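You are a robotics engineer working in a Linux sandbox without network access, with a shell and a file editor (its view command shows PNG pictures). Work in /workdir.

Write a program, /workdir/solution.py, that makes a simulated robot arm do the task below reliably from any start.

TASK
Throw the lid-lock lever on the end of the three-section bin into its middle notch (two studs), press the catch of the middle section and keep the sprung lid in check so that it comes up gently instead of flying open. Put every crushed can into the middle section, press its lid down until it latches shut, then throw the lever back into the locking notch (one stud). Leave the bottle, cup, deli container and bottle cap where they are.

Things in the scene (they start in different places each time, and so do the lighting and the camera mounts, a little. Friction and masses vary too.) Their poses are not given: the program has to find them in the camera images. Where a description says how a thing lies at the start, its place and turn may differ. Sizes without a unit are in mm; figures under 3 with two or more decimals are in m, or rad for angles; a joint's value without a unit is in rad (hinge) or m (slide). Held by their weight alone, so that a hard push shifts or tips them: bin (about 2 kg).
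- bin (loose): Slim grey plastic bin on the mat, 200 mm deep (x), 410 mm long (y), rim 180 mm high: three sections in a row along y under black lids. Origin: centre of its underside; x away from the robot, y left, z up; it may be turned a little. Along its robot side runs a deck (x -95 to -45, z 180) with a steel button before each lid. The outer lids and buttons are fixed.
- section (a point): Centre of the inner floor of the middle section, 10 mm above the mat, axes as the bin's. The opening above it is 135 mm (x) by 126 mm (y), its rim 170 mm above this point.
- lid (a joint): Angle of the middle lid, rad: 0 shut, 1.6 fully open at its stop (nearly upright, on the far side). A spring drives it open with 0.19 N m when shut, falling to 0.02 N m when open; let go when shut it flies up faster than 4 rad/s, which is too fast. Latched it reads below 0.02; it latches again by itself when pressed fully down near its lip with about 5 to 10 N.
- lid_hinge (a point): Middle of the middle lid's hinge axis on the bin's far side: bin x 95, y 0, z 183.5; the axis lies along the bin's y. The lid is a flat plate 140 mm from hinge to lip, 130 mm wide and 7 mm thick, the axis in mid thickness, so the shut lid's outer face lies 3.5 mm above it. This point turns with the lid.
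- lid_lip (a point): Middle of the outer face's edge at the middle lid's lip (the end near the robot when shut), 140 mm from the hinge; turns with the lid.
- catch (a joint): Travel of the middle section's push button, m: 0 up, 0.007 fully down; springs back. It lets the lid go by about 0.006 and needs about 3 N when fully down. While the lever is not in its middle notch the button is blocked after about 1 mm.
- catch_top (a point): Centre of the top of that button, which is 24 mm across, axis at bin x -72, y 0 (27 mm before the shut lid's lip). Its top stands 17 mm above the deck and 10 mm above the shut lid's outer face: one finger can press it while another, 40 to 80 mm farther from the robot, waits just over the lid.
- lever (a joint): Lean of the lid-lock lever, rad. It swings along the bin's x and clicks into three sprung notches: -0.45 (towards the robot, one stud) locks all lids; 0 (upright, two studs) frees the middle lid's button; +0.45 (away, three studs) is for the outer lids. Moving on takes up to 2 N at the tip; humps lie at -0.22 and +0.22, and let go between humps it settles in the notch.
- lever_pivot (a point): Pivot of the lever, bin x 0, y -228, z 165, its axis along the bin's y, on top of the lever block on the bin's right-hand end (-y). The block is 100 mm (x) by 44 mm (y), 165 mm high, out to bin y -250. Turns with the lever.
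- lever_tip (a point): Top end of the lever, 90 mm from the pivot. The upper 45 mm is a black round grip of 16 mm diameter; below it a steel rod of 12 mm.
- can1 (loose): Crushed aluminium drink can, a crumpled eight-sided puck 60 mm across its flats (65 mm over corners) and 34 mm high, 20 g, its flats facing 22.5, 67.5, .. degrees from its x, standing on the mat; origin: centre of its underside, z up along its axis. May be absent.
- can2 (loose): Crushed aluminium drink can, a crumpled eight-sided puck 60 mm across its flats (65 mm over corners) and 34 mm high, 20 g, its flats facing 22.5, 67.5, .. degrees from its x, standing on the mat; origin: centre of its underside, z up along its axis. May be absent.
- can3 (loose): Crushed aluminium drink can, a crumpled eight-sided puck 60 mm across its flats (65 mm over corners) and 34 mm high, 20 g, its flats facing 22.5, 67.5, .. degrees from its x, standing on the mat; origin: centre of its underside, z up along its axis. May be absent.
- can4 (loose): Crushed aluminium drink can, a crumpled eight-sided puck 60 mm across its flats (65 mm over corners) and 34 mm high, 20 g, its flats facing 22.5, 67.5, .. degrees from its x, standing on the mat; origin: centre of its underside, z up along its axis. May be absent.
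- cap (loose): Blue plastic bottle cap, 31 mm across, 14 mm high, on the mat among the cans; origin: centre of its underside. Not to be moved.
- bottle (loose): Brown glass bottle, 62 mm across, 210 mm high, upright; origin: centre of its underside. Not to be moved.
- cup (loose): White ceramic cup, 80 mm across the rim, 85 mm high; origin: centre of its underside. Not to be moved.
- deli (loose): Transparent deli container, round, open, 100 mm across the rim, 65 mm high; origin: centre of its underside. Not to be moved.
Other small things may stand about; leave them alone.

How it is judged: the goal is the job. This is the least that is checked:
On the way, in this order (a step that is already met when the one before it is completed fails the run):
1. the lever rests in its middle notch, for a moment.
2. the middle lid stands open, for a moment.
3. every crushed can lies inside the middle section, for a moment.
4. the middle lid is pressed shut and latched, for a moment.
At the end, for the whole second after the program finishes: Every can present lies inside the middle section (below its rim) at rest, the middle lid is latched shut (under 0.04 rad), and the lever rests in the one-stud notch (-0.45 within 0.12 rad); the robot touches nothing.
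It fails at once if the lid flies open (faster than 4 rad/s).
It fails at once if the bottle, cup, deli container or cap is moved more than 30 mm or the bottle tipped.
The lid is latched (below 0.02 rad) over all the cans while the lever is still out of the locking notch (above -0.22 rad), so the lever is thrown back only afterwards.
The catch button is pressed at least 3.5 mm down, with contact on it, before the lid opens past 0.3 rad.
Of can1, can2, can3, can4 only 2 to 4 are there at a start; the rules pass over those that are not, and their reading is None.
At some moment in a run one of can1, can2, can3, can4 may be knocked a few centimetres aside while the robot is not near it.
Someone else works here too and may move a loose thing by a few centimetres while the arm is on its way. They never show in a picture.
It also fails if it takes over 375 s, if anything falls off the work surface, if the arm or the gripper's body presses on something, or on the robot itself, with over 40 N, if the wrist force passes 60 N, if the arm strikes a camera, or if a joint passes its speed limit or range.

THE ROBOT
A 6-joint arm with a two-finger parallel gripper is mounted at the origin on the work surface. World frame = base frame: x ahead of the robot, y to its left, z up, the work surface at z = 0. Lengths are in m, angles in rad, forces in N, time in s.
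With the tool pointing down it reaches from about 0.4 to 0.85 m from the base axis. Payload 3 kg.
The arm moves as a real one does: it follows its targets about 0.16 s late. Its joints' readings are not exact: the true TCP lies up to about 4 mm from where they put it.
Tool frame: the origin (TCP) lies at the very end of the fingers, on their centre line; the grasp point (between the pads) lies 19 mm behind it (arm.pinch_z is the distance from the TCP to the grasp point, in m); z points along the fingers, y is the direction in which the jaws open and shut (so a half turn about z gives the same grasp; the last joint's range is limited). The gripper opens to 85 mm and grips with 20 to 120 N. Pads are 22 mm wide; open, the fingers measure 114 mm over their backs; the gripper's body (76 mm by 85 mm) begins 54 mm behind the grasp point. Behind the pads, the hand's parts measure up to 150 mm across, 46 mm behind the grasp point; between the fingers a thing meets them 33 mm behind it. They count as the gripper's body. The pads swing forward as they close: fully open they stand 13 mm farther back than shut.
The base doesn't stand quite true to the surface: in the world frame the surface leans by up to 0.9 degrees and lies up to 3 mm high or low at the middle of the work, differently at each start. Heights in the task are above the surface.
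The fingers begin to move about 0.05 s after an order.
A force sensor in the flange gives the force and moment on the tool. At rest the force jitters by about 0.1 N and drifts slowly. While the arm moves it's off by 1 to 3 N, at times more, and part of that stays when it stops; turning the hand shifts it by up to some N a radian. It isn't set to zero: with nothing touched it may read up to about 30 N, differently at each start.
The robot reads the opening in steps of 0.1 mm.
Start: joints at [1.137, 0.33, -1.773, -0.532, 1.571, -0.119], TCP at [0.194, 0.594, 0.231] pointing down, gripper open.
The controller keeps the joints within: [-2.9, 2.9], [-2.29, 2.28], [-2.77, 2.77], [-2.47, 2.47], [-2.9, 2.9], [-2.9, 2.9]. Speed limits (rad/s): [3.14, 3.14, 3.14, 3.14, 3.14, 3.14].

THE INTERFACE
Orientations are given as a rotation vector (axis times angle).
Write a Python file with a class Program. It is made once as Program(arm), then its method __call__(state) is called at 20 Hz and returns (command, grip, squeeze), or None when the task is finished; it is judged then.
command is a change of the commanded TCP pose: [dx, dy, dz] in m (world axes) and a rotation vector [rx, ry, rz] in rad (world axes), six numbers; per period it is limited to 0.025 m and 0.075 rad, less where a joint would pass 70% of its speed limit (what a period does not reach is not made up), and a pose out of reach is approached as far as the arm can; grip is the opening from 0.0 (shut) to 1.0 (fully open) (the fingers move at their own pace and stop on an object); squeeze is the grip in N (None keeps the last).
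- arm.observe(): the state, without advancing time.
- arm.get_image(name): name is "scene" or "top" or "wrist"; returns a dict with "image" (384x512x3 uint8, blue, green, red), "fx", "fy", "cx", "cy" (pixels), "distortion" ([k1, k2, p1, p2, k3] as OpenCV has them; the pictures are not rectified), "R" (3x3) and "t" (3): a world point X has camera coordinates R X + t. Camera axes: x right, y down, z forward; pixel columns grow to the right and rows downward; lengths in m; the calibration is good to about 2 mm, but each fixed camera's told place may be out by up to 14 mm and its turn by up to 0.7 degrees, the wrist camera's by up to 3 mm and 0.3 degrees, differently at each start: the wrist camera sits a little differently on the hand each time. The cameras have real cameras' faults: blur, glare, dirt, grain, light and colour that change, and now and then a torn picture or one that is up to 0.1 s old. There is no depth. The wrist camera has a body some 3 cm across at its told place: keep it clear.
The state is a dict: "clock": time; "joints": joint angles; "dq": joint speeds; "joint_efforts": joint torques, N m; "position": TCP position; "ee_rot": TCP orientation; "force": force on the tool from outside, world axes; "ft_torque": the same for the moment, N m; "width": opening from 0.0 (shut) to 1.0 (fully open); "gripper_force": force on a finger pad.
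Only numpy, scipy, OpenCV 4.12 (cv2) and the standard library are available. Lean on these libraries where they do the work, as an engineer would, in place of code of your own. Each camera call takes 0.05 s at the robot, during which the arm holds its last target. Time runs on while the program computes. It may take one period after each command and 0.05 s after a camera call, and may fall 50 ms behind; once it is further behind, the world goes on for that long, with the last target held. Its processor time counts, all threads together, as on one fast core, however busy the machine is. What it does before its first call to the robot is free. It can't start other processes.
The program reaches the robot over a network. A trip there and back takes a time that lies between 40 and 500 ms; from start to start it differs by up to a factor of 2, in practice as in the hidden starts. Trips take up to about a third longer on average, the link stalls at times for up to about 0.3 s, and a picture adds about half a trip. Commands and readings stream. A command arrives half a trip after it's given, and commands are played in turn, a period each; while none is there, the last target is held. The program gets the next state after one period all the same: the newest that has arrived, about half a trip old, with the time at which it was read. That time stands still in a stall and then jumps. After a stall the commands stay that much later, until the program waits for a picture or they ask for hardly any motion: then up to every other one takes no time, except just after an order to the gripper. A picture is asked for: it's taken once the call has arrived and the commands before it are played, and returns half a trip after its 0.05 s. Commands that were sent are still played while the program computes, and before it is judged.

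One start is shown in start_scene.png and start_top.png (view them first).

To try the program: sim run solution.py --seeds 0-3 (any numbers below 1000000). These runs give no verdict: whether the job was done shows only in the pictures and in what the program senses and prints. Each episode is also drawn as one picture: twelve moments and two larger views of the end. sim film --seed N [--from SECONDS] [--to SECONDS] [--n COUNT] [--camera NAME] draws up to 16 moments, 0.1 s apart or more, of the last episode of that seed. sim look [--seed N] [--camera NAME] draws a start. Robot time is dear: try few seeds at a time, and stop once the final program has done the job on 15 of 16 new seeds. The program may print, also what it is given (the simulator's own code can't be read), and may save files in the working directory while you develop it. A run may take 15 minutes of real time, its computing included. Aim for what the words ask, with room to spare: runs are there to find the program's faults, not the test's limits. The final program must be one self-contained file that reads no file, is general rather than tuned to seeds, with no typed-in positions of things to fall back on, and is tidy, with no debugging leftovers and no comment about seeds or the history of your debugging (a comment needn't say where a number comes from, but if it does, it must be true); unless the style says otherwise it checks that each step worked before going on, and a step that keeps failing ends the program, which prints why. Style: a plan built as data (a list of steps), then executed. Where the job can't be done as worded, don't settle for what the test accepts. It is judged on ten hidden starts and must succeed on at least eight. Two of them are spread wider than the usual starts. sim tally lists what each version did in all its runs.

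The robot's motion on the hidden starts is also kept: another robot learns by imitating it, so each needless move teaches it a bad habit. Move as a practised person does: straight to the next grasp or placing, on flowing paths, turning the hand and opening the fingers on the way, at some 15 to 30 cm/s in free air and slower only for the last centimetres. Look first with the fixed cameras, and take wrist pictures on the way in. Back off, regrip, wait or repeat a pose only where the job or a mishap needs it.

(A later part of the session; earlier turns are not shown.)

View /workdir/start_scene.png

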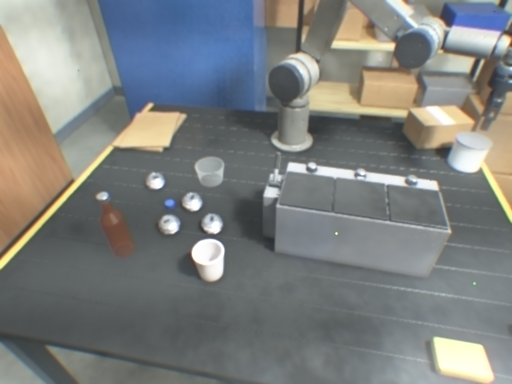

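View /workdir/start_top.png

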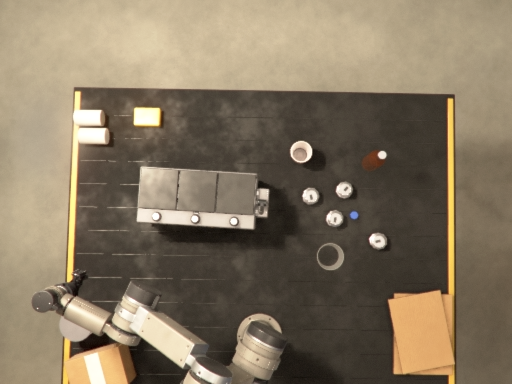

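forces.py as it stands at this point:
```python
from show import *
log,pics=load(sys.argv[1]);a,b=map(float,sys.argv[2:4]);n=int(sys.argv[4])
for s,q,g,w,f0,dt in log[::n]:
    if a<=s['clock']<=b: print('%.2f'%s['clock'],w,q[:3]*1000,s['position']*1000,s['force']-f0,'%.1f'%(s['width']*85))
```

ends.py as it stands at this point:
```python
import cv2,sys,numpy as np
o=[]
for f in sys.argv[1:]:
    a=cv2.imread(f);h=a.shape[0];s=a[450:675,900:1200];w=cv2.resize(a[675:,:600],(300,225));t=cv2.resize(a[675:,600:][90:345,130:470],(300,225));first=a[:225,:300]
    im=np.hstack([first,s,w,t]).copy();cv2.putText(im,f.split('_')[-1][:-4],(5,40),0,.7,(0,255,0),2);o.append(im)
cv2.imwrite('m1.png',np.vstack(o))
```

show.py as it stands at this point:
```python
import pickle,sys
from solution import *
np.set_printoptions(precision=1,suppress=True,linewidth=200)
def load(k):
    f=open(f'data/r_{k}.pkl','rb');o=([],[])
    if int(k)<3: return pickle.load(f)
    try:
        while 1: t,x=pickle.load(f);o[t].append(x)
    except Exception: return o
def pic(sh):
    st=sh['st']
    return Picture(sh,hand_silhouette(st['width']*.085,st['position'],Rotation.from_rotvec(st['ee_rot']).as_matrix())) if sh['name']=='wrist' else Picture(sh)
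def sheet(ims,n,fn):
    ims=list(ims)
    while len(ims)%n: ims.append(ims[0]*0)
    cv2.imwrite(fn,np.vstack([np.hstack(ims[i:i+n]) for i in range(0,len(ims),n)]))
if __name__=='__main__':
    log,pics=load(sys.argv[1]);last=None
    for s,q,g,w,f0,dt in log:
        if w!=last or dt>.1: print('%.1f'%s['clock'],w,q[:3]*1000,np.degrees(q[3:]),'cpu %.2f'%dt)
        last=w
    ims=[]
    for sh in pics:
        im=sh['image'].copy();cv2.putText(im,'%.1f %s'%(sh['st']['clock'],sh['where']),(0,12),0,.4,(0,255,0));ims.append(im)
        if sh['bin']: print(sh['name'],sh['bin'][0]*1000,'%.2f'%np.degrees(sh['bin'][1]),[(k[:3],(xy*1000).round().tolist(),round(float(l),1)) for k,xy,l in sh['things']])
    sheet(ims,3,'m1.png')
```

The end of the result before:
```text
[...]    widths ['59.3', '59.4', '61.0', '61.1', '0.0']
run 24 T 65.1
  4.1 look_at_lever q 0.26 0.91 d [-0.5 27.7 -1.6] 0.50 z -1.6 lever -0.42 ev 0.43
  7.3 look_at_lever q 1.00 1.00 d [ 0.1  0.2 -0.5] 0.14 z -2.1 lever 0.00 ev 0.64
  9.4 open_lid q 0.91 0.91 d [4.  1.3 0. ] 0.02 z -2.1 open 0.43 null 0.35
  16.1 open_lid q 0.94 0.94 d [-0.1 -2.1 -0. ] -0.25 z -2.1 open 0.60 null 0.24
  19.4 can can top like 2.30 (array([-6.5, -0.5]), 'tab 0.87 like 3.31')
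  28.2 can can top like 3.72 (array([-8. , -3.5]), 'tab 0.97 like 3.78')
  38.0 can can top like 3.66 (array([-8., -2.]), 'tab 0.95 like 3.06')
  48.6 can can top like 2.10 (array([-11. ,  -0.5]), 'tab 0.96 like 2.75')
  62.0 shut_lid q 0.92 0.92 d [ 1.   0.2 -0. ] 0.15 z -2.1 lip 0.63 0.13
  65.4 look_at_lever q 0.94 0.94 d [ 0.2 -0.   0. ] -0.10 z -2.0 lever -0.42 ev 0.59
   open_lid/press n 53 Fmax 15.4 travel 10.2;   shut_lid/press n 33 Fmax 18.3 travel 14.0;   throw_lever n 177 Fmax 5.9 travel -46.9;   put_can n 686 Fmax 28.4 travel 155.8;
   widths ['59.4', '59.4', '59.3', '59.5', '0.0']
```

```bash
cd /workdir && python3 forces.py 23 5.2 7.2 2; python3 forces.py 23 59.8 61.5 2; md5sum solution.py; sim run solution.py --seeds 220-223
```

```text
5.26 throw_lever/move/follow [550.1 -37.8 211.1] [542.3 -33.3 254.9] [0.6 0.6 0.1] 79.9
5.36 throw_lever/move/follow [555.6 -38.4 213. ] [543.7 -34.7 240.5] [-0.2  0.6 -0.5] 79.9
5.46 throw_lever/move/follow [561.  -38.8 215.4] [545.2 -36.  227.4] [-0.2  0.2  0.3] 79.9
5.55 throw_lever/move/follow [566.4 -39.3 217.8] [547.2 -37.  219.4] [-0.3  0.1  0. ] 79.9
5.66 throw_lever/move/follow [572.  -39.8 219.8] [548.4 -37.2 211.9] [-1.3  0.3 -1.8] 79.9
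5.77 throw_lever/move/follow [577.7 -40.2 221. ] [554.7 -38.5 213.2] [ 0.   0.1 -0.7] 79.9
5.86 throw_lever/move/follow [583.6 -40.7 221.6] [560.3 -39.7 215.8] [-5.   3.1  1.2] 79.9
5.96 throw_lever/move/follow [589.5 -41.2 221.7] [565.9 -40.6 218.4] [-5.1  5.4  5.1] 79.9
6.06 throw_lever/move/follow [594.2 -41.6 221.7] [571.5 -41.6 220.4] [-3.2  2.   2.2] 79.9
6.16 throw_lever/move/follow [595.7 -41.8 221.7] [577.1 -42.8 221.5] [-1.6  0.8  1.3] 79.9
6.26 throw_lever/move/follow [594.7 -41.5 222.8] [582.9 -42.9 222.1] [-1.3  0.2  1.3] 79.9
6.36 throw_lever/move/follow [590.5 -40.5 227.4] [588.5 -42.5 222.2] [0.1 0.9 0.3] 79.9
6.46 throw_lever/move/follow [582.2 -38.5 236.5] [592.9 -42.1 222.2] [ 0.3  0.7 -0.1] 79.9
6.56 throw_lever/move/follow [572.6 -36.2 247.1] [594.7 -41.7 222.3] [-0.   0.1 -0.5] 79.9
6.66 throw_lever/move/follow [562.9 -33.8 257.7] [594.1 -41.2 221.7] [ 0.1 -0.2 -0.5] 79.9
6.75 throw_lever/move/follow [553.6 -31.6 268. ] [592.3 -40.6 226.5] [ 1.  -0.2 -1.4] 79.9
6.85 throw_lever/move/follow [547.2 -30.  275. ] [585.9 -38.9 236.2] [ 0.5  0.2 -0.6] 79.9
6.96 throw_lever/move/follow [544.8 -29.5 277.6] [576.4 -36.5 247.2] [ 1.2  0.6 -0.2] 79.9
7.06 throw_lever/look_at_lever/look_at_bin/wait [544.6 -29.4 277.8] [567.  -34.3 257.8] [0.2 0.4 0.5] 79.9
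7.15 throw_lever/look_at_lever/look_at_bin/wait [544.6 -29.4 277.8] [558.9 -32.2 266.9] [-1.1  0.7 -0.1] 79.9
59.80 throw_lever/move/follow [530.9 -36.4 221.8] [546.5 -10.7 221.4] [0.  0.2 0.7] 79.9
59.91 throw_lever/move/follow [524.9 -36.  221.8] [544.5 -24.6 221.9] [ 0.3 -0.4  0.9] 79.9
60.00 throw_lever/move/follow [519.  -35.5 221.7] [541.4 -31.8 222.1] [ 0.8 -0.7  0.1] 79.9
60.11 throw_lever/move/follow [513.1 -35.  221.7] [536.1 -35.2 222.2] [ 0.7 -0.2  0.9] 79.9
60.21 throw_lever/move/follow [507.2 -34.5 221.7] [530.6 -35.8 222.4] [ 5.5  0.2 -1.2] 79.9
60.31 throw_lever/move/follow [502.5 -34.1 221.7] [524.9 -35.4 222.5] [3.4 1.3 1.5] 79.9
60.41 throw_lever/move/follow [501.  -34.  221.7] [519.  -34.8 222.5] [2.3 1.5 0.8] 79.9
60.48 throw_lever/move/follow [501.9 -33.9 222.9] [514.4 -34.5 222.3] [1.7 1.5 0.3] 79.9
60.61 throw_lever/move/follow [506.  -33.5 228.1] [507.2 -34.1 222.1] [-0.  -0.1 -0.1] 79.9
60.69 throw_lever/move/follow [513.8 -32.7 238.1] [503.7 -33.8 222.2] [-0.1 -0.2 -0.2] 79.9
60.79 throw_lever/move/follow [522.9 -31.8 249.8] [502.  -33.7 222.5] [0.3 0.3 0. ] 79.9
60.91 throw_lever/move/follow [531.9 -30.9 261.4] [502.1 -33.7 223.3] [ 0.2  0.2 -1. ] 79.9
61.00 throw_lever/move/follow [539.8 -30.1 271.4] [505.3 -34.5 228. ] [-0.6  0.1 -0.8] 79.9
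61.10 throw_lever/move/follow [543.8 -29.7 276.6] [512.8 -35.9 238.9] [-0.4 -0.2  0.5] 79.9
61.20 throw_lever/move/follow [544.8 -29.6 277.8] [521.5 -35.7 252. ] [0.2 0.3 1.3] 79.9
61.28 throw_lever/look_at_lever/look_at_bin/wait [544.8 -29.6 277.8] [528.7 -35.2 261.8] [0.6 0.2 0.4] 79.9
61.40 throw_lever/look_at_lever/look_at_bin/wait [544.8 -29.6 277.8] [537.1 -34.5 272.9] [0.3 0.4 0.2] 79.9
6b193f13bbbbab0b924fa3a7dd61ac6c  solution.py
seed 220: ran (49.28 s, 1.27 s of it while the program computed)
  peaks (forces smoothed over 0.04 s; joint_speed as a share of its limit): {'wrist_N': 16.34, 'joint_speed': 0.41}; upsets: ['can3 knocked at 7.4 s']
  printed:
    2 cans are in, the lid is latched and the lever is in its locking notch.
seed 221: ran (75.57 s, 1.95 s of it while the program computed)
  peaks (forces smoothed over 0.04 s; joint_speed as a share of its limit): {'wrist_N': 18.82, 'joint_speed': 0.47}; upsets: ['can1 was moved 17 mm at 27.5 s']
  printed:
    4 cans are in, the lid is latched and the lever is in its locking notch.
seed 222: ran (56.68 s, 1.28 s of it while the program computed)
  peaks (forces smoothed over 0.04 s; joint_speed as a share of its limit): {'wrist_N': 18.01, 'joint_speed': 0.39}; upsets: ['can1 was moved 31 mm at 19.4 s', 'can1 knocked at 31.1 s']
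  printed:
    3 cans are in, the lid is latched and the lever is in its locking notch.
seed 223: ran (68.03 s, 1.5 s of it while the program computed)
  peaks (forces smoothed over 0.04 s; joint_speed as a share of its limit): {'wrist_N': 17.97, 'joint_speed': 0.33}; upsets: ['can1 was moved 23 mm at 5.9 s', 'can1 knocked at 32.9 s']
  printed:
    4 cans are in, the lid is latched and the lever is in its locking notch.
seed 220 drawn, picture: /workdir/pics/film_40_220.png
seed 221 drawn, picture: /workdir/pics/film_40_221.png
seed 222 drawn, picture: /workdir/pics/film_40_222.png
seed 223 drawn, picture: /workdir/pics/film_40_223.png
4 run
```

```bash
cd /workdir && python3 ends.py pics/film_40_22[0-3].png && cp m1.png m3.png; sim run solution.py --seeds 224-227
```

View /workdir/m3.png

```text
seed 224: ran (50.32 s, 1.31 s of it while the program computed)
  peaks (forces smoothed over 0.04 s; joint_speed as a share of its limit): {'wrist_N': 18.13, 'joint_speed': 0.33}; upsets: ['can1 knocked at 12.1 s']
  printed:
    2 cans are in, the lid is latched and the lever is in its locking notch.
seed 225: ran (49.53 s, 1.68 s of it while the program computed)
  peaks (forces smoothed over 0.04 s; joint_speed as a share of its limit): {'wrist_N': 18.73, 'joint_speed': 0.36}; upsets: ['bin was moved 20 mm at 8.6 s', 'can4 knocked at 9.0 s']
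  printed:
    2 cans are in, the lid is latched and the lever is in its locking notch.
seed 226: ran (64.73 s, 1.64 s of it while the program computed)
  peaks (forces smoothed over 0.04 s; joint_speed as a share of its limit): {'wrist_N': 17.75, 'joint_speed': 0.33}; upsets: ['can1 was moved 32 mm at 6.1 s', 'can3 knocked at 27.6 s']
  printed:
    4 cans are in, the lid is latched and the lever is in its locking notch.
seed 227: ran (34.6 s, 1.18 s of it while the program computed)
  peaks (forces smoothed over 0.04 s; joint_speed as a share of its limit): {'wrist_N': 22.62, 'joint_speed': 0.25}; upsets: ['bin was moved 24 mm at 13.0 s']
  printed:
    Trying again to put a can into the middle section: the hand bumped into something
    Trying again to put a can into the middle section: the hand bumped into something
    Trying again to put a can into the middle section: the hand bumped into something
    Giving up: could not put a can into the middle section: the hand bumped into something
seed 224 drawn, picture: /workdir/pics/film_44_224.png
seed 225 drawn, picture: /workdir/pics/film_44_225.png
seed 226 drawn, picture: /workdir/pics/film_44_226.png
seed 227 drawn, picture: /workdir/pics/film_44_227.png
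4 run
```

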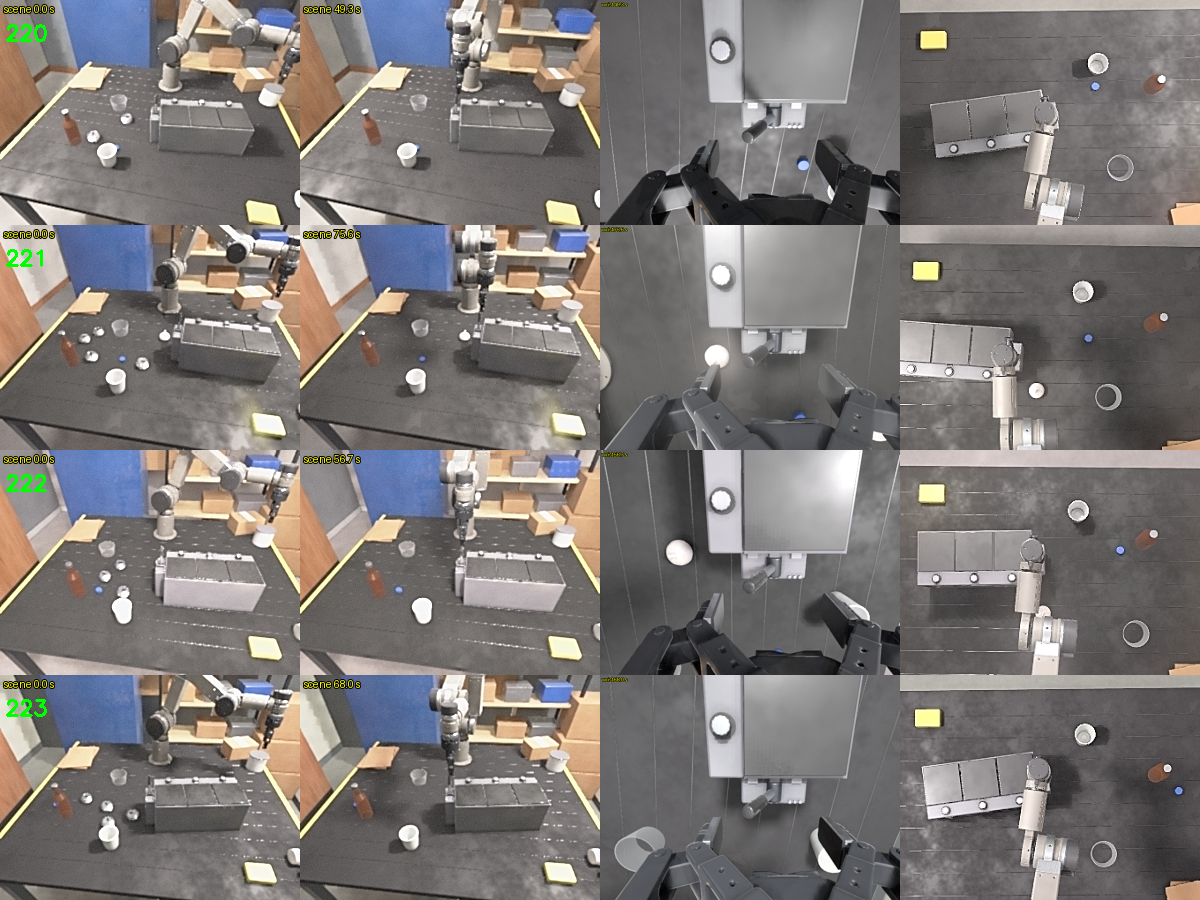

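```bash
cd /workdir && sim run dev.py --seeds 227; python3 checks.py 25; python3 show.py 25; python3 forces.py 25 11 24 3
```

View /workdir/pics/film_44_227.png

```text
seed 227: ran (63.35 s, 1.44 s of it while the program computed)
  peaks (forces smoothed over 0.04 s; joint_speed as a share of its limit): {'wrist_N': 16.42, 'joint_speed': 0.35}; upsets: ['bin was moved 24 mm at 13.0 s', 'can4 knocked at 29.4 s']
  printed:
    log 25
    Trying again to let the lid up gently: the lid stayed shut
    2 cans are in, the lid is latched and the lever is in its locking notch.
seed 227 drawn, picture: /workdir/pics/film_45_227.png
1 run
run 25 T 61.2
  4.1 look_at_lever q 0.58 0.96 d [12.5  3.6  4.7] 1.14 z 4.7 lever -0.42 ev 0.76
  7.5 look_at_lever q 0.98 0.98 d [-0.7 -0.1 -0.1] 0.31 z 4.6 lever 0.00 ev 0.71
  9.8 open_lid q 0.90 0.90 d [4.5 1.4 0. ] 0.22 z 4.6 open 0.46 null 0.69
  16.4 open_lid q 0.47 0.89 d [-24.3   3.6  -0. ] -0.50 z 4.6 open 0.40 null 0.40
  18.7 look_at_lever q 0.98 0.98 d [-3.2  0.9  0.4] -0.03 z 5.0 lever 0.00 ev 0.72
  21.0 open_lid q 0.79 0.79 d [3.9 0.5 0. ] 0.27 z 5.0 open 0.54 null 0.66
  27.7 open_lid q 0.89 0.89 d [-0.4 -0.8 -0. ] -0.26 z 5.0 open 0.69 null 0.47
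  28.2 top q 0.64 [-16.   -2.9   0. ] -0.99
  32.5 can can top like 1.35 (array([37. , 20.5]), 'tab 0.89 like 2.98')
  38.9 top q 0.70 [-16.1  -2.8   0. ] -1.10
  43.9 can can top like 1.86 (array([-14.,   1.]), 'tab 0.97 like 2.66')
  50.5 top q 0.70 [-16.2  -2.6   0. ] -1.10
  58.2 shut_lid q 0.89 0.89 d [0.2 0.2 0. ] 0.23 z 5.0 lip 0.68 0.31
  61.9 look_at_lever q 0.92 0.92 d [ 0.5 -0.  -0.2] -0.20 z 4.8 lever -0.40 ev 0.70
   open_lid/press n 99 Fmax 15.9 travel 6.5;   shut_lid/press n 35 Fmax 16.5 travel 10.8;   throw_lever n 170 Fmax 5.9 travel -54.0;   put_can n 388 Fmax 14.9 travel 155.8;
   widths ['62.1', '59.3', '0.0']
0.0 look_over_table [193.3 594.1 230.7] [72.  0.  0.] cpu 0.62
0.8 throw_lever/move/follow [193.4 594.1 231. ] [72.  0.  0.] cpu 0.00
3.4 throw_lever/look_at_lever/look_at_bin/wait [472.2 124.9 280. ] [95.3  0.   0. ] cpu 0.00
3.6 throw_lever/move/follow [472.3 124.9 279.7] [95.3  0.   0. ] cpu 0.33
6.7 throw_lever/look_at_lever/look_at_bin/wait [489.1 128.5 284.7] [96.4  0.   0. ] cpu 0.00
6.9 open_lid/move/follow [489.  128.8 284.6] [96.4  0.   0. ] cpu 0.28
9.0 open_lid/look_at_bin/wait [438.9 344.  209.8] [96.8  0.   2.1] cpu 0.00
9.2 open_lid/move/follow [439.1 344.  209.6] [96.8  0.   2.1] cpu 0.02
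10.2 open_lid/press [443.5 345.1 198.7] [97.   0.   2.1] cpu 0.00
12.7 open_lid/move/follow [443.5 345.2 192.3] [97.   0.   2.1] cpu 0.00
15.7 open_lid/look_at_bin/wait [543.8 307.1 350.1] [97.  0.  0.] cpu 0.00
15.9 open_lid/throw_lever/move/follow [543.8 307.  350.4] [97.  0.  0.] cpu 0.23
17.9 open_lid/throw_lever/look_at_lever/look_at_bin/wait [468.8 133.3 284.6] [96.5  0.   0. ] cpu 0.00
18.1 open_lid/move/follow [468.8 133.6 284.5] [96.5  0.   0. ] cpu 0.14
20.2 open_lid/look_at_bin/wait [415.9 350.  210.2] [96.5  0.   2.1] cpu 0.00
20.4 open_lid/move/follow [416.2 350.  210. ] [96.5  0.   2.1] cpu 0.03
21.4 open_lid/press [419.8 350.3 199.1] [96.7  0.   2.1] cpu 0.00
23.9 open_lid/move/follow [419.8 350.3 192.5] [96.7  0.   2.1] cpu 0.00
26.9 open_lid/look_at_bin/wait [520.  311.8 350.5] [96.7  0.   0. ] cpu 0.00
27.1 put_can/follow [520.  311.7 350.8] [96.7  0.   0. ] cpu 0.51
31.7 put_can/look_at_can/wait [ 555.7 -370.2   82.5] [51.7  0.   0. ] cpu 0.00
31.9 put_can/grasp_can/follow [ 555.9 -370.1   82.3] [51.7  0.   0. ] cpu 0.14
33.6 put_can/grasp_can [ 592.7 -349.7    9. ] [51.7  0.   0. ] cpu 0.00
33.9 put_can/follow [ 592.7 -349.7   16.8] [51.7  0.   0. ] cpu 0.09
38.2 put_can/wait [471.1 355.5 195. ] [51.2  0.   0. ] cpu 0.17
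39.1 put_can/follow [471.1 355.5 195.3] [51.2  0.   0. ] cpu 0.38
43.1 put_can/look_at_can/wait [ 435.6 -405.5   82.5] [51.2  0.   0. ] cpu 0.00
43.3 put_can/grasp_can/follow [ 435.5 -405.5   82.2] [51.2  0.   0. ] cpu 0.19
45.0 put_can/grasp_can [ 421.6 -404.5    9. ] [57.5  0.   0. ] cpu 0.00
45.3 put_can/follow [ 421.6 -404.5   16.8] [57.5  0.   0. ] cpu 0.20
49.8 put_can/wait [471.1 355.5 195. ] [51.2  0.   0. ] cpu 0.02
50.6 shut_lid/move/follow [471.1 355.5 195.3] [51.2  0.   0. ] cpu 0.25
54.7 shut_lid/press [449.3 353.  194.3] [96.5  0.   0. ] cpu 0.00
56.4 shut_lid/move/follow [449.3 353.  183.8] [96.5  0.   0. ] cpu 0.00
57.4 shut_lid/look_at_bin/wait [505.7 329.3 215.8] [96.5  0.   0. ] cpu 0.00
57.6 throw_lever/move/follow [505.6 328.9 215.8] [96.5  0.   0. ] cpu 0.02
61.1 throw_lever/look_at_lever/look_at_bin/wait [465.5 134.2 285. ] [96.5  0.   0. ] cpu 0.00
61.2  [465.5 134.2 285. ] [96.5  0.   0. ] cpu 0.15
wrist [471.8 345.8   0. ] 5.30 [('bot', [650.0, -425.0], 0.0), ('cap', [577.0, -134.0], 0.0), ('cup', [737.0, -162.0], 0.0), ('del', [259.0, -339.0], 0.0), ('can', [528.0, -374.0], 1.4), ('oth', [348.0, -3.0], 0.6), ('can', [408.0, -406.0], 1.9)]
wrist [484.3 349.4   4.7] 6.45 [('bot', [650.0, -425.0], 0.0), ('cap', [577.0, -134.0], 0.0), ('cup', [737.0, -162.0], 0.0), ('del', [259.0, -339.0], 0.0), ('can', [528.0, -374.0], 1.4), ('oth', [348.0, -3.0], 0.6), ('can', [408.0, -406.0], 1.9)]
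wrist [483.6 349.3   4.6] 6.76 [('bot', [650.0, -425.0], 0.0), ('cap', [577.0, -134.0], 0.0), ('cup', [737.0, -162.0], 0.0), ('del', [259.0, -339.0], 0.0), ('can', [528.0, -374.0], 1.4), ('oth', [348.0, -3.0], 0.6), ('can', [408.0, -406.0], 1.9)]
wrist [488.1 350.6   4.6] 6.98 [('bot', [650.0, -425.0], 0.0), ('cap', [577.0, -134.0], 0.0), ('cup', [737.0, -162.0], 0.0), ('del', [259.0, -339.0], 0.0), ('can', [528.0, -374.0], 1.4), ('oth', [348.0, -3.0], 0.6), ('can', [408.0, -406.0], 1.9)]
wrist [463.9 354.2   4.6] 6.49 [('bot', [650.0, -425.0], 0.0), ('cap', [577.0, -134.0], 0.0), ('cup', [737.0, -162.0], 0.0), ('del', [259.0, -339.0], 0.0), ('can', [528.0, -374.0], 1.4), ('oth', [348.0, -3.0], 0.6), ('can', [408.0, -406.0], 1.9)]
wrist [460.6 355.1   5. ] 6.46 [('bot', [650.0, -425.0], 0.0), ('cap', [577.0, -134.0], 0.0), ('cup', [737.0, -162.0], 0.0), ('del', [259.0, -339.0], 0.0), ('can', [528.0, -374.0], 1.4), ('oth', [348.0, -3.0], 0.6), ('can', [408.0, -406.0], 1.9)]
wrist [464.5 355.6   5. ] 6.73 [('bot', [650.0, -425.0], 0.0), ('cap', [577.0, -134.0], 0.0), ('cup', [737.0, -162.0], 0.0), ('del', [259.0, -339.0], 0.0), ('can', [528.0, -374.0], 1.4), ('oth', [348.0, -3.0], 0.6), ('can', [408.0, -406.0], 1.9)]
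top [464.1 354.7   5. ] 6.47 [('bot', [650.0, -425.0], 0.0), ('cap', [577.0, -134.0], 0.0), ('cup', [737.0, -162.0], 0.0), ('del', [259.0, -339.0], 0.0), ('can', [528.0, -374.0], 1.4), ('oth', [348.0, -3.0], 0.6), ('can', [408.0, -406.0], 1.9)]
wrist [464.1 354.7   5. ] 6.47 [('bot', [681.0, -422.0], 0.0), ('cap', [602.0, -130.0], 0.0), ('cup', [762.0, -155.0], 0.0), ('del', [284.0, -342.0], 0.0), ('can', [556.0, -370.0], 1.4), ('oth', [369.0, -3.0], 0.6), ('can', [436.0, -406.0], 1.9)]
top [464.1 354.7   5. ] 6.47 [('bot', [681.0, -422.0], 0.0), ('cap', [602.0, -130.0], 0.0), ('cup', [762.0, -155.0], 0.0), ('del', [284.0, -342.0], 0.0), ('oth', [369.0, -3.0], 0.6), ('can', [436.0, -406.0], 1.9)]
wrist [464.1 354.7   5. ] 6.47 [('bot', [681.0, -422.0], 0.0), ('cap', [602.0, -130.0], 0.0), ('cup', [762.0, -155.0], 0.0), ('del', [284.0, -342.0], 0.0), ('oth', [369.0, -3.0], 0.6), ('can', [436.0, -406.0], 1.9)]
top [464.1 354.7   5. ] 6.47 [('bot', [681.0, -422.0], 0.0), ('cap', [602.0, -130.0], 0.0), ('cup', [762.0, -155.0], 0.0), ('del', [284.0, -342.0], 0.0), ('oth', [369.0, -3.0], 0.6)]
wrist [464.1 354.7   5. ] 6.47 [('bot', [681.0, -422.0], 0.0), ('cap', [602.0, -130.0], 0.0), ('cup', [762.0, -155.0], 0.0), ('del', [284.0, -342.0], 0.0), ('oth', [369.0, -3.0], 0.6)]
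wrist [460.6 355.1   5. ] 6.46 [('bot', [681.0, -422.0], 0.0), ('cap', [602.0, -130.0], 0.0), ('cup', [762.0, -155.0], 0.0), ('del', [284.0, -342.0], 0.0), ('oth', [369.0, -3.0], 0.6)]
11.06 open_lid/press [443.5 345.1 196.6] [443.  346.4 199.2] [0.7 1.  1.5] 46.0
11.21 open_lid/press [443.5 345.1 196.2] [443.  346.4 198.8] [0.9 1.4 1.6] 46.0
11.35 open_lid/press [443.5 345.1 195.5] [443.  346.4 198.1] [0.7 1.1 1.8] 46.0
11.50 open_lid/press [443.5 345.1 194.8] [443.2 345.8 197.4] [-1.   1.8  2.1] 46.0
11.65 open_lid/press [443.5 345.1 194.5] [443.4 345.5 197.1] [-1.7  2.   2.2] 46.0
11.82 open_lid/press [443.5 345.1 193.9] [443.5 345.4 196.5] [-2.1  1.5  1.7] 46.0
11.97 open_lid/press [443.5 345.1 193.2] [443.6 345.3 195.8] [-1.7  1.   1.4] 46.0
12.12 open_lid/press [443.5 345.1 192.6] [443.6 345.3 195.2] [-0.3  0.5  0.2] 46.0
12.26 open_lid/press [443.5 345.1 192.4] [443.7 345.3 194.9] [-2.8 -0.3  3.6] 46.0
12.42 open_lid/press [443.5 345.1 192.3] [443.7 345.3 194.3] [-3.4 -0.6  4.1] 46.0
12.53 open_lid/press [443.5 345.1 192.1] [443.7 345.3 193.8] [-3.2 -0.4  4.3] 46.0
12.72 open_lid/move/follow [443.5 345.2 193.4] [443.8 345.4 193.4] [-5.8 -1.8  8.3] 46.0
12.87 open_lid/move/follow [444.5 345.3 204.1] [443.8 345.4 193.2] [-6.7 -2.6 10.1] 46.0
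13.00 open_lid/move/follow [447.9 345.7 219.9] [443.8 345.4 193.1] [-0.1 -0.5  1. ] 46.0
13.17 open_lid/move/follow [453.8 346.4 235.2] [443.8 345.3 192.8] [-0.2 -0.2  2.4] 46.0
13.32 open_lid/move/follow [461.8 347.4 249.6] [443.5 345.1 193.9] [-0.8  0.1 -1.3] 46.0
13.46 open_lid/move/follow [471.6 348.6 262.7] [445.7 343.9 205.8] [-0.5  0.4 -1.2] 46.0
13.62 open_lid/move/follow [483.2 350.  274.3] [449.4 345.3 222.8] [-0.4 -0.1 -0.1] 46.0
13.76 open_lid/move/follow [496.3 351.6 284.2] [454.4 347.8 237. ] [-0.7  0.5 -0. ] 46.0
13.92 open_lid/move/follow [510.6 353.4 292.1] [463.2 349.3 252. ] [-0.8  0.2 -0.4] 46.0
14.06 open_lid/move/follow [525.9 355.2 298. ] [473.1 350.7 267.6] [-1.  -0.6  1.3] 46.0
14.22 open_lid/move/follow [541.8 357.2 301.6] [485.8 352.3 280.7] [-0.4  0.1  0.1] 46.0
14.35 open_lid/move/follow [558.1 359.2 302.9] [497.7 353.8 289.2] [-0.8 -0.4  0.1] 46.0
14.51 open_lid/move/follow [572.7 361.  303.5] [513.  355.7 297.1] [-0.3  0.1  0.3] 46.0
14.66 open_lid/move/follow [577.9 361.6 315.1] [528.4 357.7 302.5] [-1.2  0.1  0.2] 46.0
14.79 open_lid/move/follow [578.1 361.6 331.5] [542.6 359.5 305.3] [-0.4 -0.1  0.7] 46.0
14.95 open_lid/move/follow [576.  358.2 345.8] [559.5 361.6 306.6] [-0.9  0.6  0.1] 46.0
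15.11 open_lid/move/follow [568.4 346.3 350. ] [571.5 362.9 310.8] [-0.4 -0.4 -0.4] 46.0
15.27 open_lid/move/follow [559.7 332.3 350.1] [575.8 363.4 324. ] [ 0.1  0.  -0.5] 46.0
15.42 open_lid/move/follow [550.9 318.4 350.1] [576.2 362.4 334.2] [-0.1  0.9 -1.1] 46.0
15.54 open_lid/move/follow [544.7 308.4 350.1] [574.3 356.8 345.2] [ 0.7  0.4 -1.1] 46.0
15.71 open_lid/look_at_bin/wait [543.8 307.1 350.1] [566.4 342.7 351.8] [ 0.3  0.7 -0.3] 46.0
15.87 open_lid/look_at_bin/wait [543.8 307.1 350.1] [556.3 327.6 351. ] [-1.3  0.3 -0.2] 46.0
16.69 open_lid/throw_lever/move/follow [543.6 306.5 354. ] [544.  307.3 350.6] [-0.2  0.1  0.2] 46.0
16.86 open_lid/throw_lever/move/follow [540.3 298.8 363.4] [544.  307.3 350.7] [-0.1 -0.2  0.1] 46.0
17.01 open_lid/throw_lever/move/follow [531.1 277.6 362.9] [544.  307.2 350.7] [-0.2 -0.1  0.4] 50.7
17.14 open_lid/throw_lever/move/follow [517.  245.  350.5] [544.  307.1 351.4] [-0.6 -0.3  0.3] 69.7
17.31 open_lid/throw_lever/move/follow [502.1 210.5 332.5] [541.7 302.9 357.5] [ 0.8 -0.4 -0. ] 79.9
17.45 open_lid/throw_lever/move/follow [487.7 177.1 312.7] [538.3 290.5 367.4] [0.8 0.4 1.1] 79.9
17.60 open_lid/throw_lever/move/follow [476.3 150.6 295.9] [526.4 266.1 360.7] [1.2 0.5 0.2] 79.9
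17.74 open_lid/throw_lever/move/follow [470.2 136.5 286.7] [514.  236.3 348.3] [1.1 0.2 1.3] 79.9
17.89 open_lid/throw_lever/move/follow [468.8 133.3 284.6] [499.7 202.7 330.3] [ 0.7 -0.   0.8] 79.9
18.05 open_lid/throw_lever/look_at_lever/look_at_bin/wait [468.8 133.3 284.6] [485.4 169.7 310.4] [ 0.1 -0.9 -0.2] 79.9
18.82 open_lid/move/follow [468.5 134.8 284.3] [469.1 133.5 285.3] [ 0.4 -0.1  0. ] 79.9
18.95 open_lid/move/follow [465.6 146.7 282.3] [469.  133.5 285.2] [ 0.1 -0.2 -0. ] 79.9
19.09 open_lid/move/follow [459.1 173.4 277.8] [469.  133.5 285.2] [ 0.2 -0.1 -0.2] 79.9
19.27 open_lid/move/follow [449.8 211.4 271.5] [469.1 133.5 285.3] [ 0.2 -0.1 -0.1] 61.5
19.41 open_lid/move/follow [440.1 250.9 264.8] [468.5 137.4 285.8] [ 0.3 -0.7  0.1] 46.1
19.57 open_lid/move/follow [430.6 290.1 256.4] [463.5 157.  283.3] [-0.7 -1.7  0.1] 46.0
19.73 open_lid/move/follow [422.  325.1 242.8] [454.8 187.5 275.7] [-0.  -0.1  0.3] 46.0
19.87 open_lid/move/follow [417.3 344.3 226.9] [444.6 222.1 267. ] [ 0.8 -1.4  0.9] 46.0
20.02 open_lid/move/follow [416.  349.6 214.1] [435.1 262.4 259.6] [-0.4  0.6  0.1] 46.0
20.17 open_lid/move/follow [415.9 350.  210.2] [426.7 297.8 249.9] [0.5 0.2 1.8] 46.0
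20.32 open_lid/look_at_bin/wait [415.9 350.  210.2] [419.1 327.9 234.7] [ 0.2 -0.7 -0.1] 46.0
21.02 open_lid/move/follow [417.  350.1 209.3] [416.3 350.1 211. ] [ 0.  -0.2  0.3] 46.0
21.14 open_lid/move/follow [419.7 350.3 202.7] [416.2 350.2 210.9] [-0.1 -0.3  0.2] 46.0
21.31 open_lid/move/follow [419.8 350.3 199.2] [416.1 350.2 210.8] [ 0.1 -0.1  0.2] 46.0
21.47 open_lid/press [419.8 350.3 199. ] [416.1 350.2 210.1] [ 0.2 -0.2  0.4] 46.0
21.61 open_lid/press [419.8 350.3 198.9] [417.9 351.3 206.9] [ 0.2 -0.7 -0.4] 46.0
21.75 open_lid/press [419.8 350.3 198.7] [418.8 351.8 201.9] [-0.5 -0.4  0.1] 46.0
21.89 open_lid/press [419.8 350.3 197.8] [418.8 351.9 200.1] [-0.8 -0.3  0.9] 46.0
22.05 open_lid/press [419.8 350.3 197.1] [418.9 351.9 199.7] [-1.1 -0.4  1. ] 46.0
22.22 open_lid/press [419.8 350.3 196.9] [419.2 351.5 199.5] [-0.9  0.6  1.4] 46.0
22.34 open_lid/press [419.8 350.3 196.5] [419.7 351.  199.1] [-1.3  0.4  1.3] 46.0
22.52 open_lid/press [419.8 350.3 195.6] [420.  350.6 198.1] [-1.1  1.2  2.1] 46.0
22.66 open_lid/press [419.8 350.3 195.1] [420.  350.6 197.7] [-1.1  1.6  2.1] 46.0
22.80 open_lid/press [419.8 350.3 194.8] [420.  350.5 197.4] [-1.2  1.8  2.1] 46.0
22.97 open_lid/press [419.8 350.3 194.2] [420.  350.5 196.7] [-0.9  1.9  2.2] 46.0
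23.11 open_lid/press [419.8 350.3 193.4] [420.  350.5 196. ] [-0.1  1.7  1.8] 46.0
23.24 open_lid/press [419.8 350.3 193. ] [420.  350.5 195.6] [-0.1  0.9  1.4] 46.0
23.42 open_lid/press [419.8 350.3 192.6] [420.  350.4 195.2] [-1.8 -0.6  3.7] 46.0
23.56 open_lid/press [419.8 350.3 192.5] [420.  350.4 194.5] [-2.1 -0.6  4.3] 46.0
23.71 open_lid/press [419.8 350.3 192.3] [420.1 350.5 193.9] [-2.5 -0.6  4.7] 46.0
23.86 open_lid/move/follow [419.8 350.3 192.5] [420.1 350.5 193.6] [-3.9 -1.8  7.1] 46.0
```

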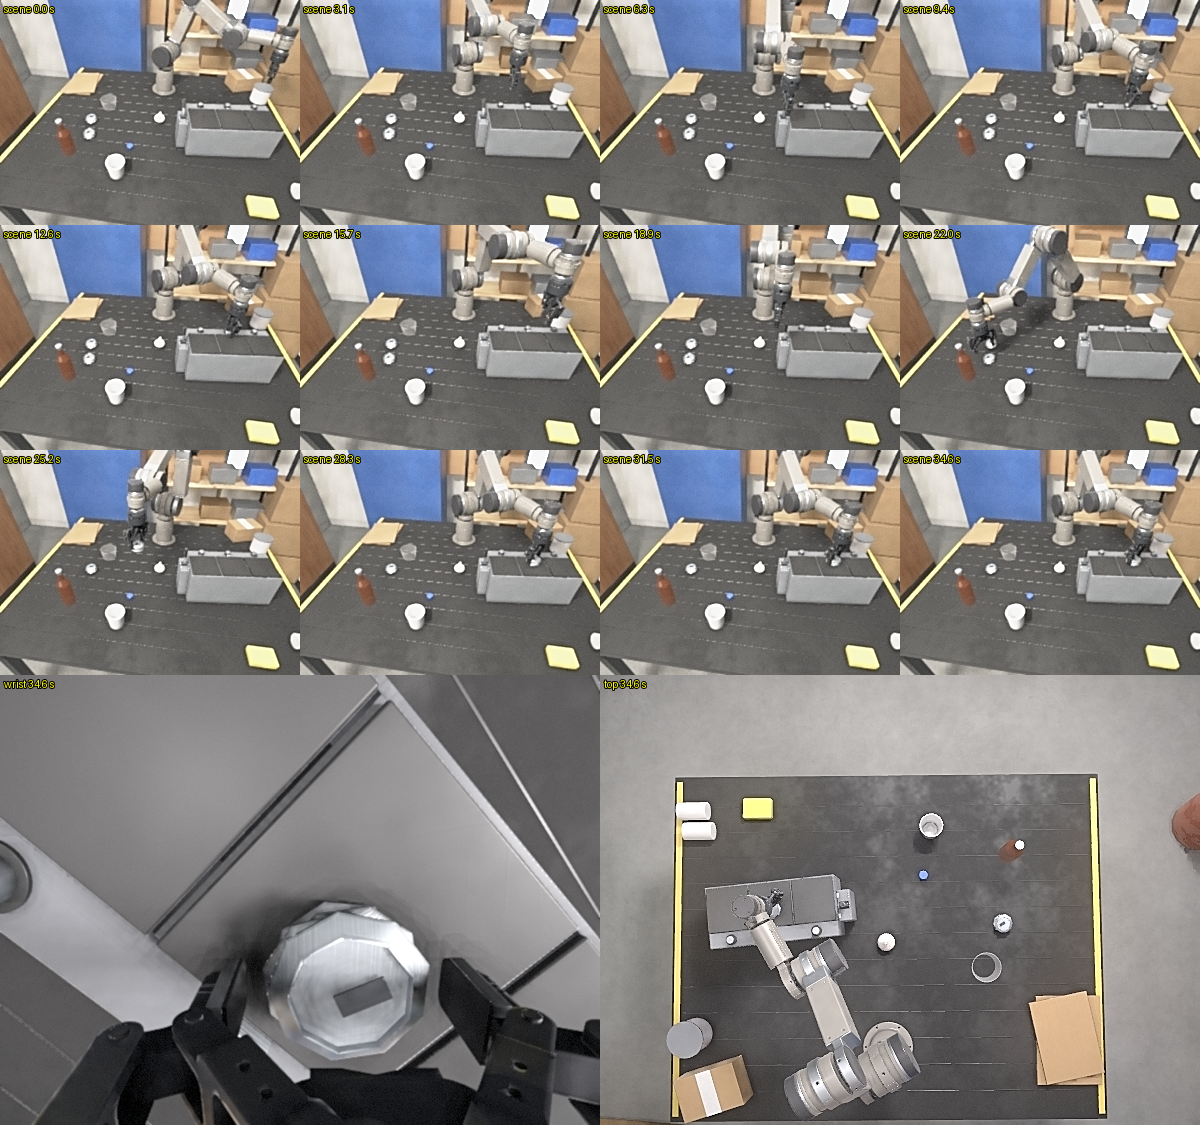

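```bash
cd /workdir && cat > t19.py <<'E'
from show import *
import os
np.set_printoptions(precision=2,linewidth=250)
V=[];ims=[]
for k in range(3,26):
    log,pics=load(k)
    for sh in pics:
        if sh['where'][:2]==['look_at_bin','open_lid'] and sh['st']['position'][2]>.3:
            p=pic(sh);f,q=track_bin(p,Frame(*sh['bin']),False)
            floor = [(-0.045, -0.063, 0.01), (0.090, -0.063, 0.01), (0.090, 0.063, 0.01), (-0.045, 0.063, 0.01)]
            lines = [(floor[i], floor[i - 1]) for i in range(4)]
            lines += [(lid_point(LID_STOP, 0.03, y), lid_point(LID_STOP, LID_LENGTH, y)) for y in (-0.065, 0.065)]
            lines.append([lid_point(LID_STOP, LID_LENGTH, y) for y in (-0.06, 0.06)])
            e=open_evidence(p,f);V.append((k,p,f))
            print(k,'%.2f'%e,np.array([mean_evidence(p,f,[l],.004) for l in lines]))
            if e<.62 and k not in(15,16):
                im=sh['image'].copy()
                for l in lines:
                    for P in p.project(f.to_world(np.linspace(*np.array(l),8))): cv2.circle(im,tuple(P.astype(int)),1,(0,0,255),-1)
                cv2.putText(im,'%d %.2f'%(k,e),(5,20),0,.7,(0,255,0),2);ims.append(im)
pickle.dump(V,open('data/open.pk','wb'));sheet(ims[:9],3,'m2.png')
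E
python3 t19.py
```

View /workdir/m2.png

```text
4 0.08 [0.08 0.07 0.09 0.08 0.08 0.06 0.08]
4 0.68 [0.78 0.71 0.79 0.85 0.44 0.63 0.57]
7 0.14 [0.16 0.15 0.09 0.11 0.17 0.14 0.14]
7 0.82 [0.87 0.83 0.66 0.82 0.81 0.83 0.9 ]
8 0.78 [0.79 0.73 0.8  0.85 0.7  0.71 0.85]
9 0.68 [0.82 0.67 0.7  0.88 0.19 0.69 0.84]
10 0.59 [0.54 0.51 0.72 0.77 0.71 0.48 0.42]
11 0.66 [0.81 0.78 0.79 0.92 0.54 0.31 0.5 ]
12 0.86 [0.88 0.84 0.83 0.89 0.83 0.87 0.84]
13 0.80 [0.79 0.83 0.89 0.85 0.69 0.8  0.76]
14 0.57 [0.52 0.48 0.71 0.75 0.67 0.46 0.38]
15 0.61 [0.65 0.68 0.61 0.78 0.2  0.7  0.66]
16 0.61 [0.65 0.68 0.61 0.77 0.17 0.7  0.66]
17 0.70 [0.68 0.8  0.77 0.81 0.41 0.73 0.72]
18 0.80 [0.84 0.76 0.78 0.86 0.82 0.72 0.83]
19 0.81 [0.85 0.81 0.82 0.89 0.7  0.77 0.87]
20 0.68 [0.67 0.71 0.78 0.81 0.42 0.67 0.68]
21 0.61 [0.62 0.68 0.59 0.77 0.23 0.72 0.66]
23 0.69 [0.68 0.77 0.77 0.8  0.37 0.74 0.7 ]
24 0.60 [0.74 0.58 0.52 0.78 0.35 0.45 0.76]
25 0.40 [0.29 0.37 0.3  0.46 0.42 0.44 0.5 ]
25 0.69 [0.8  0.51 0.68 0.82 0.62 0.61 0.76]
```

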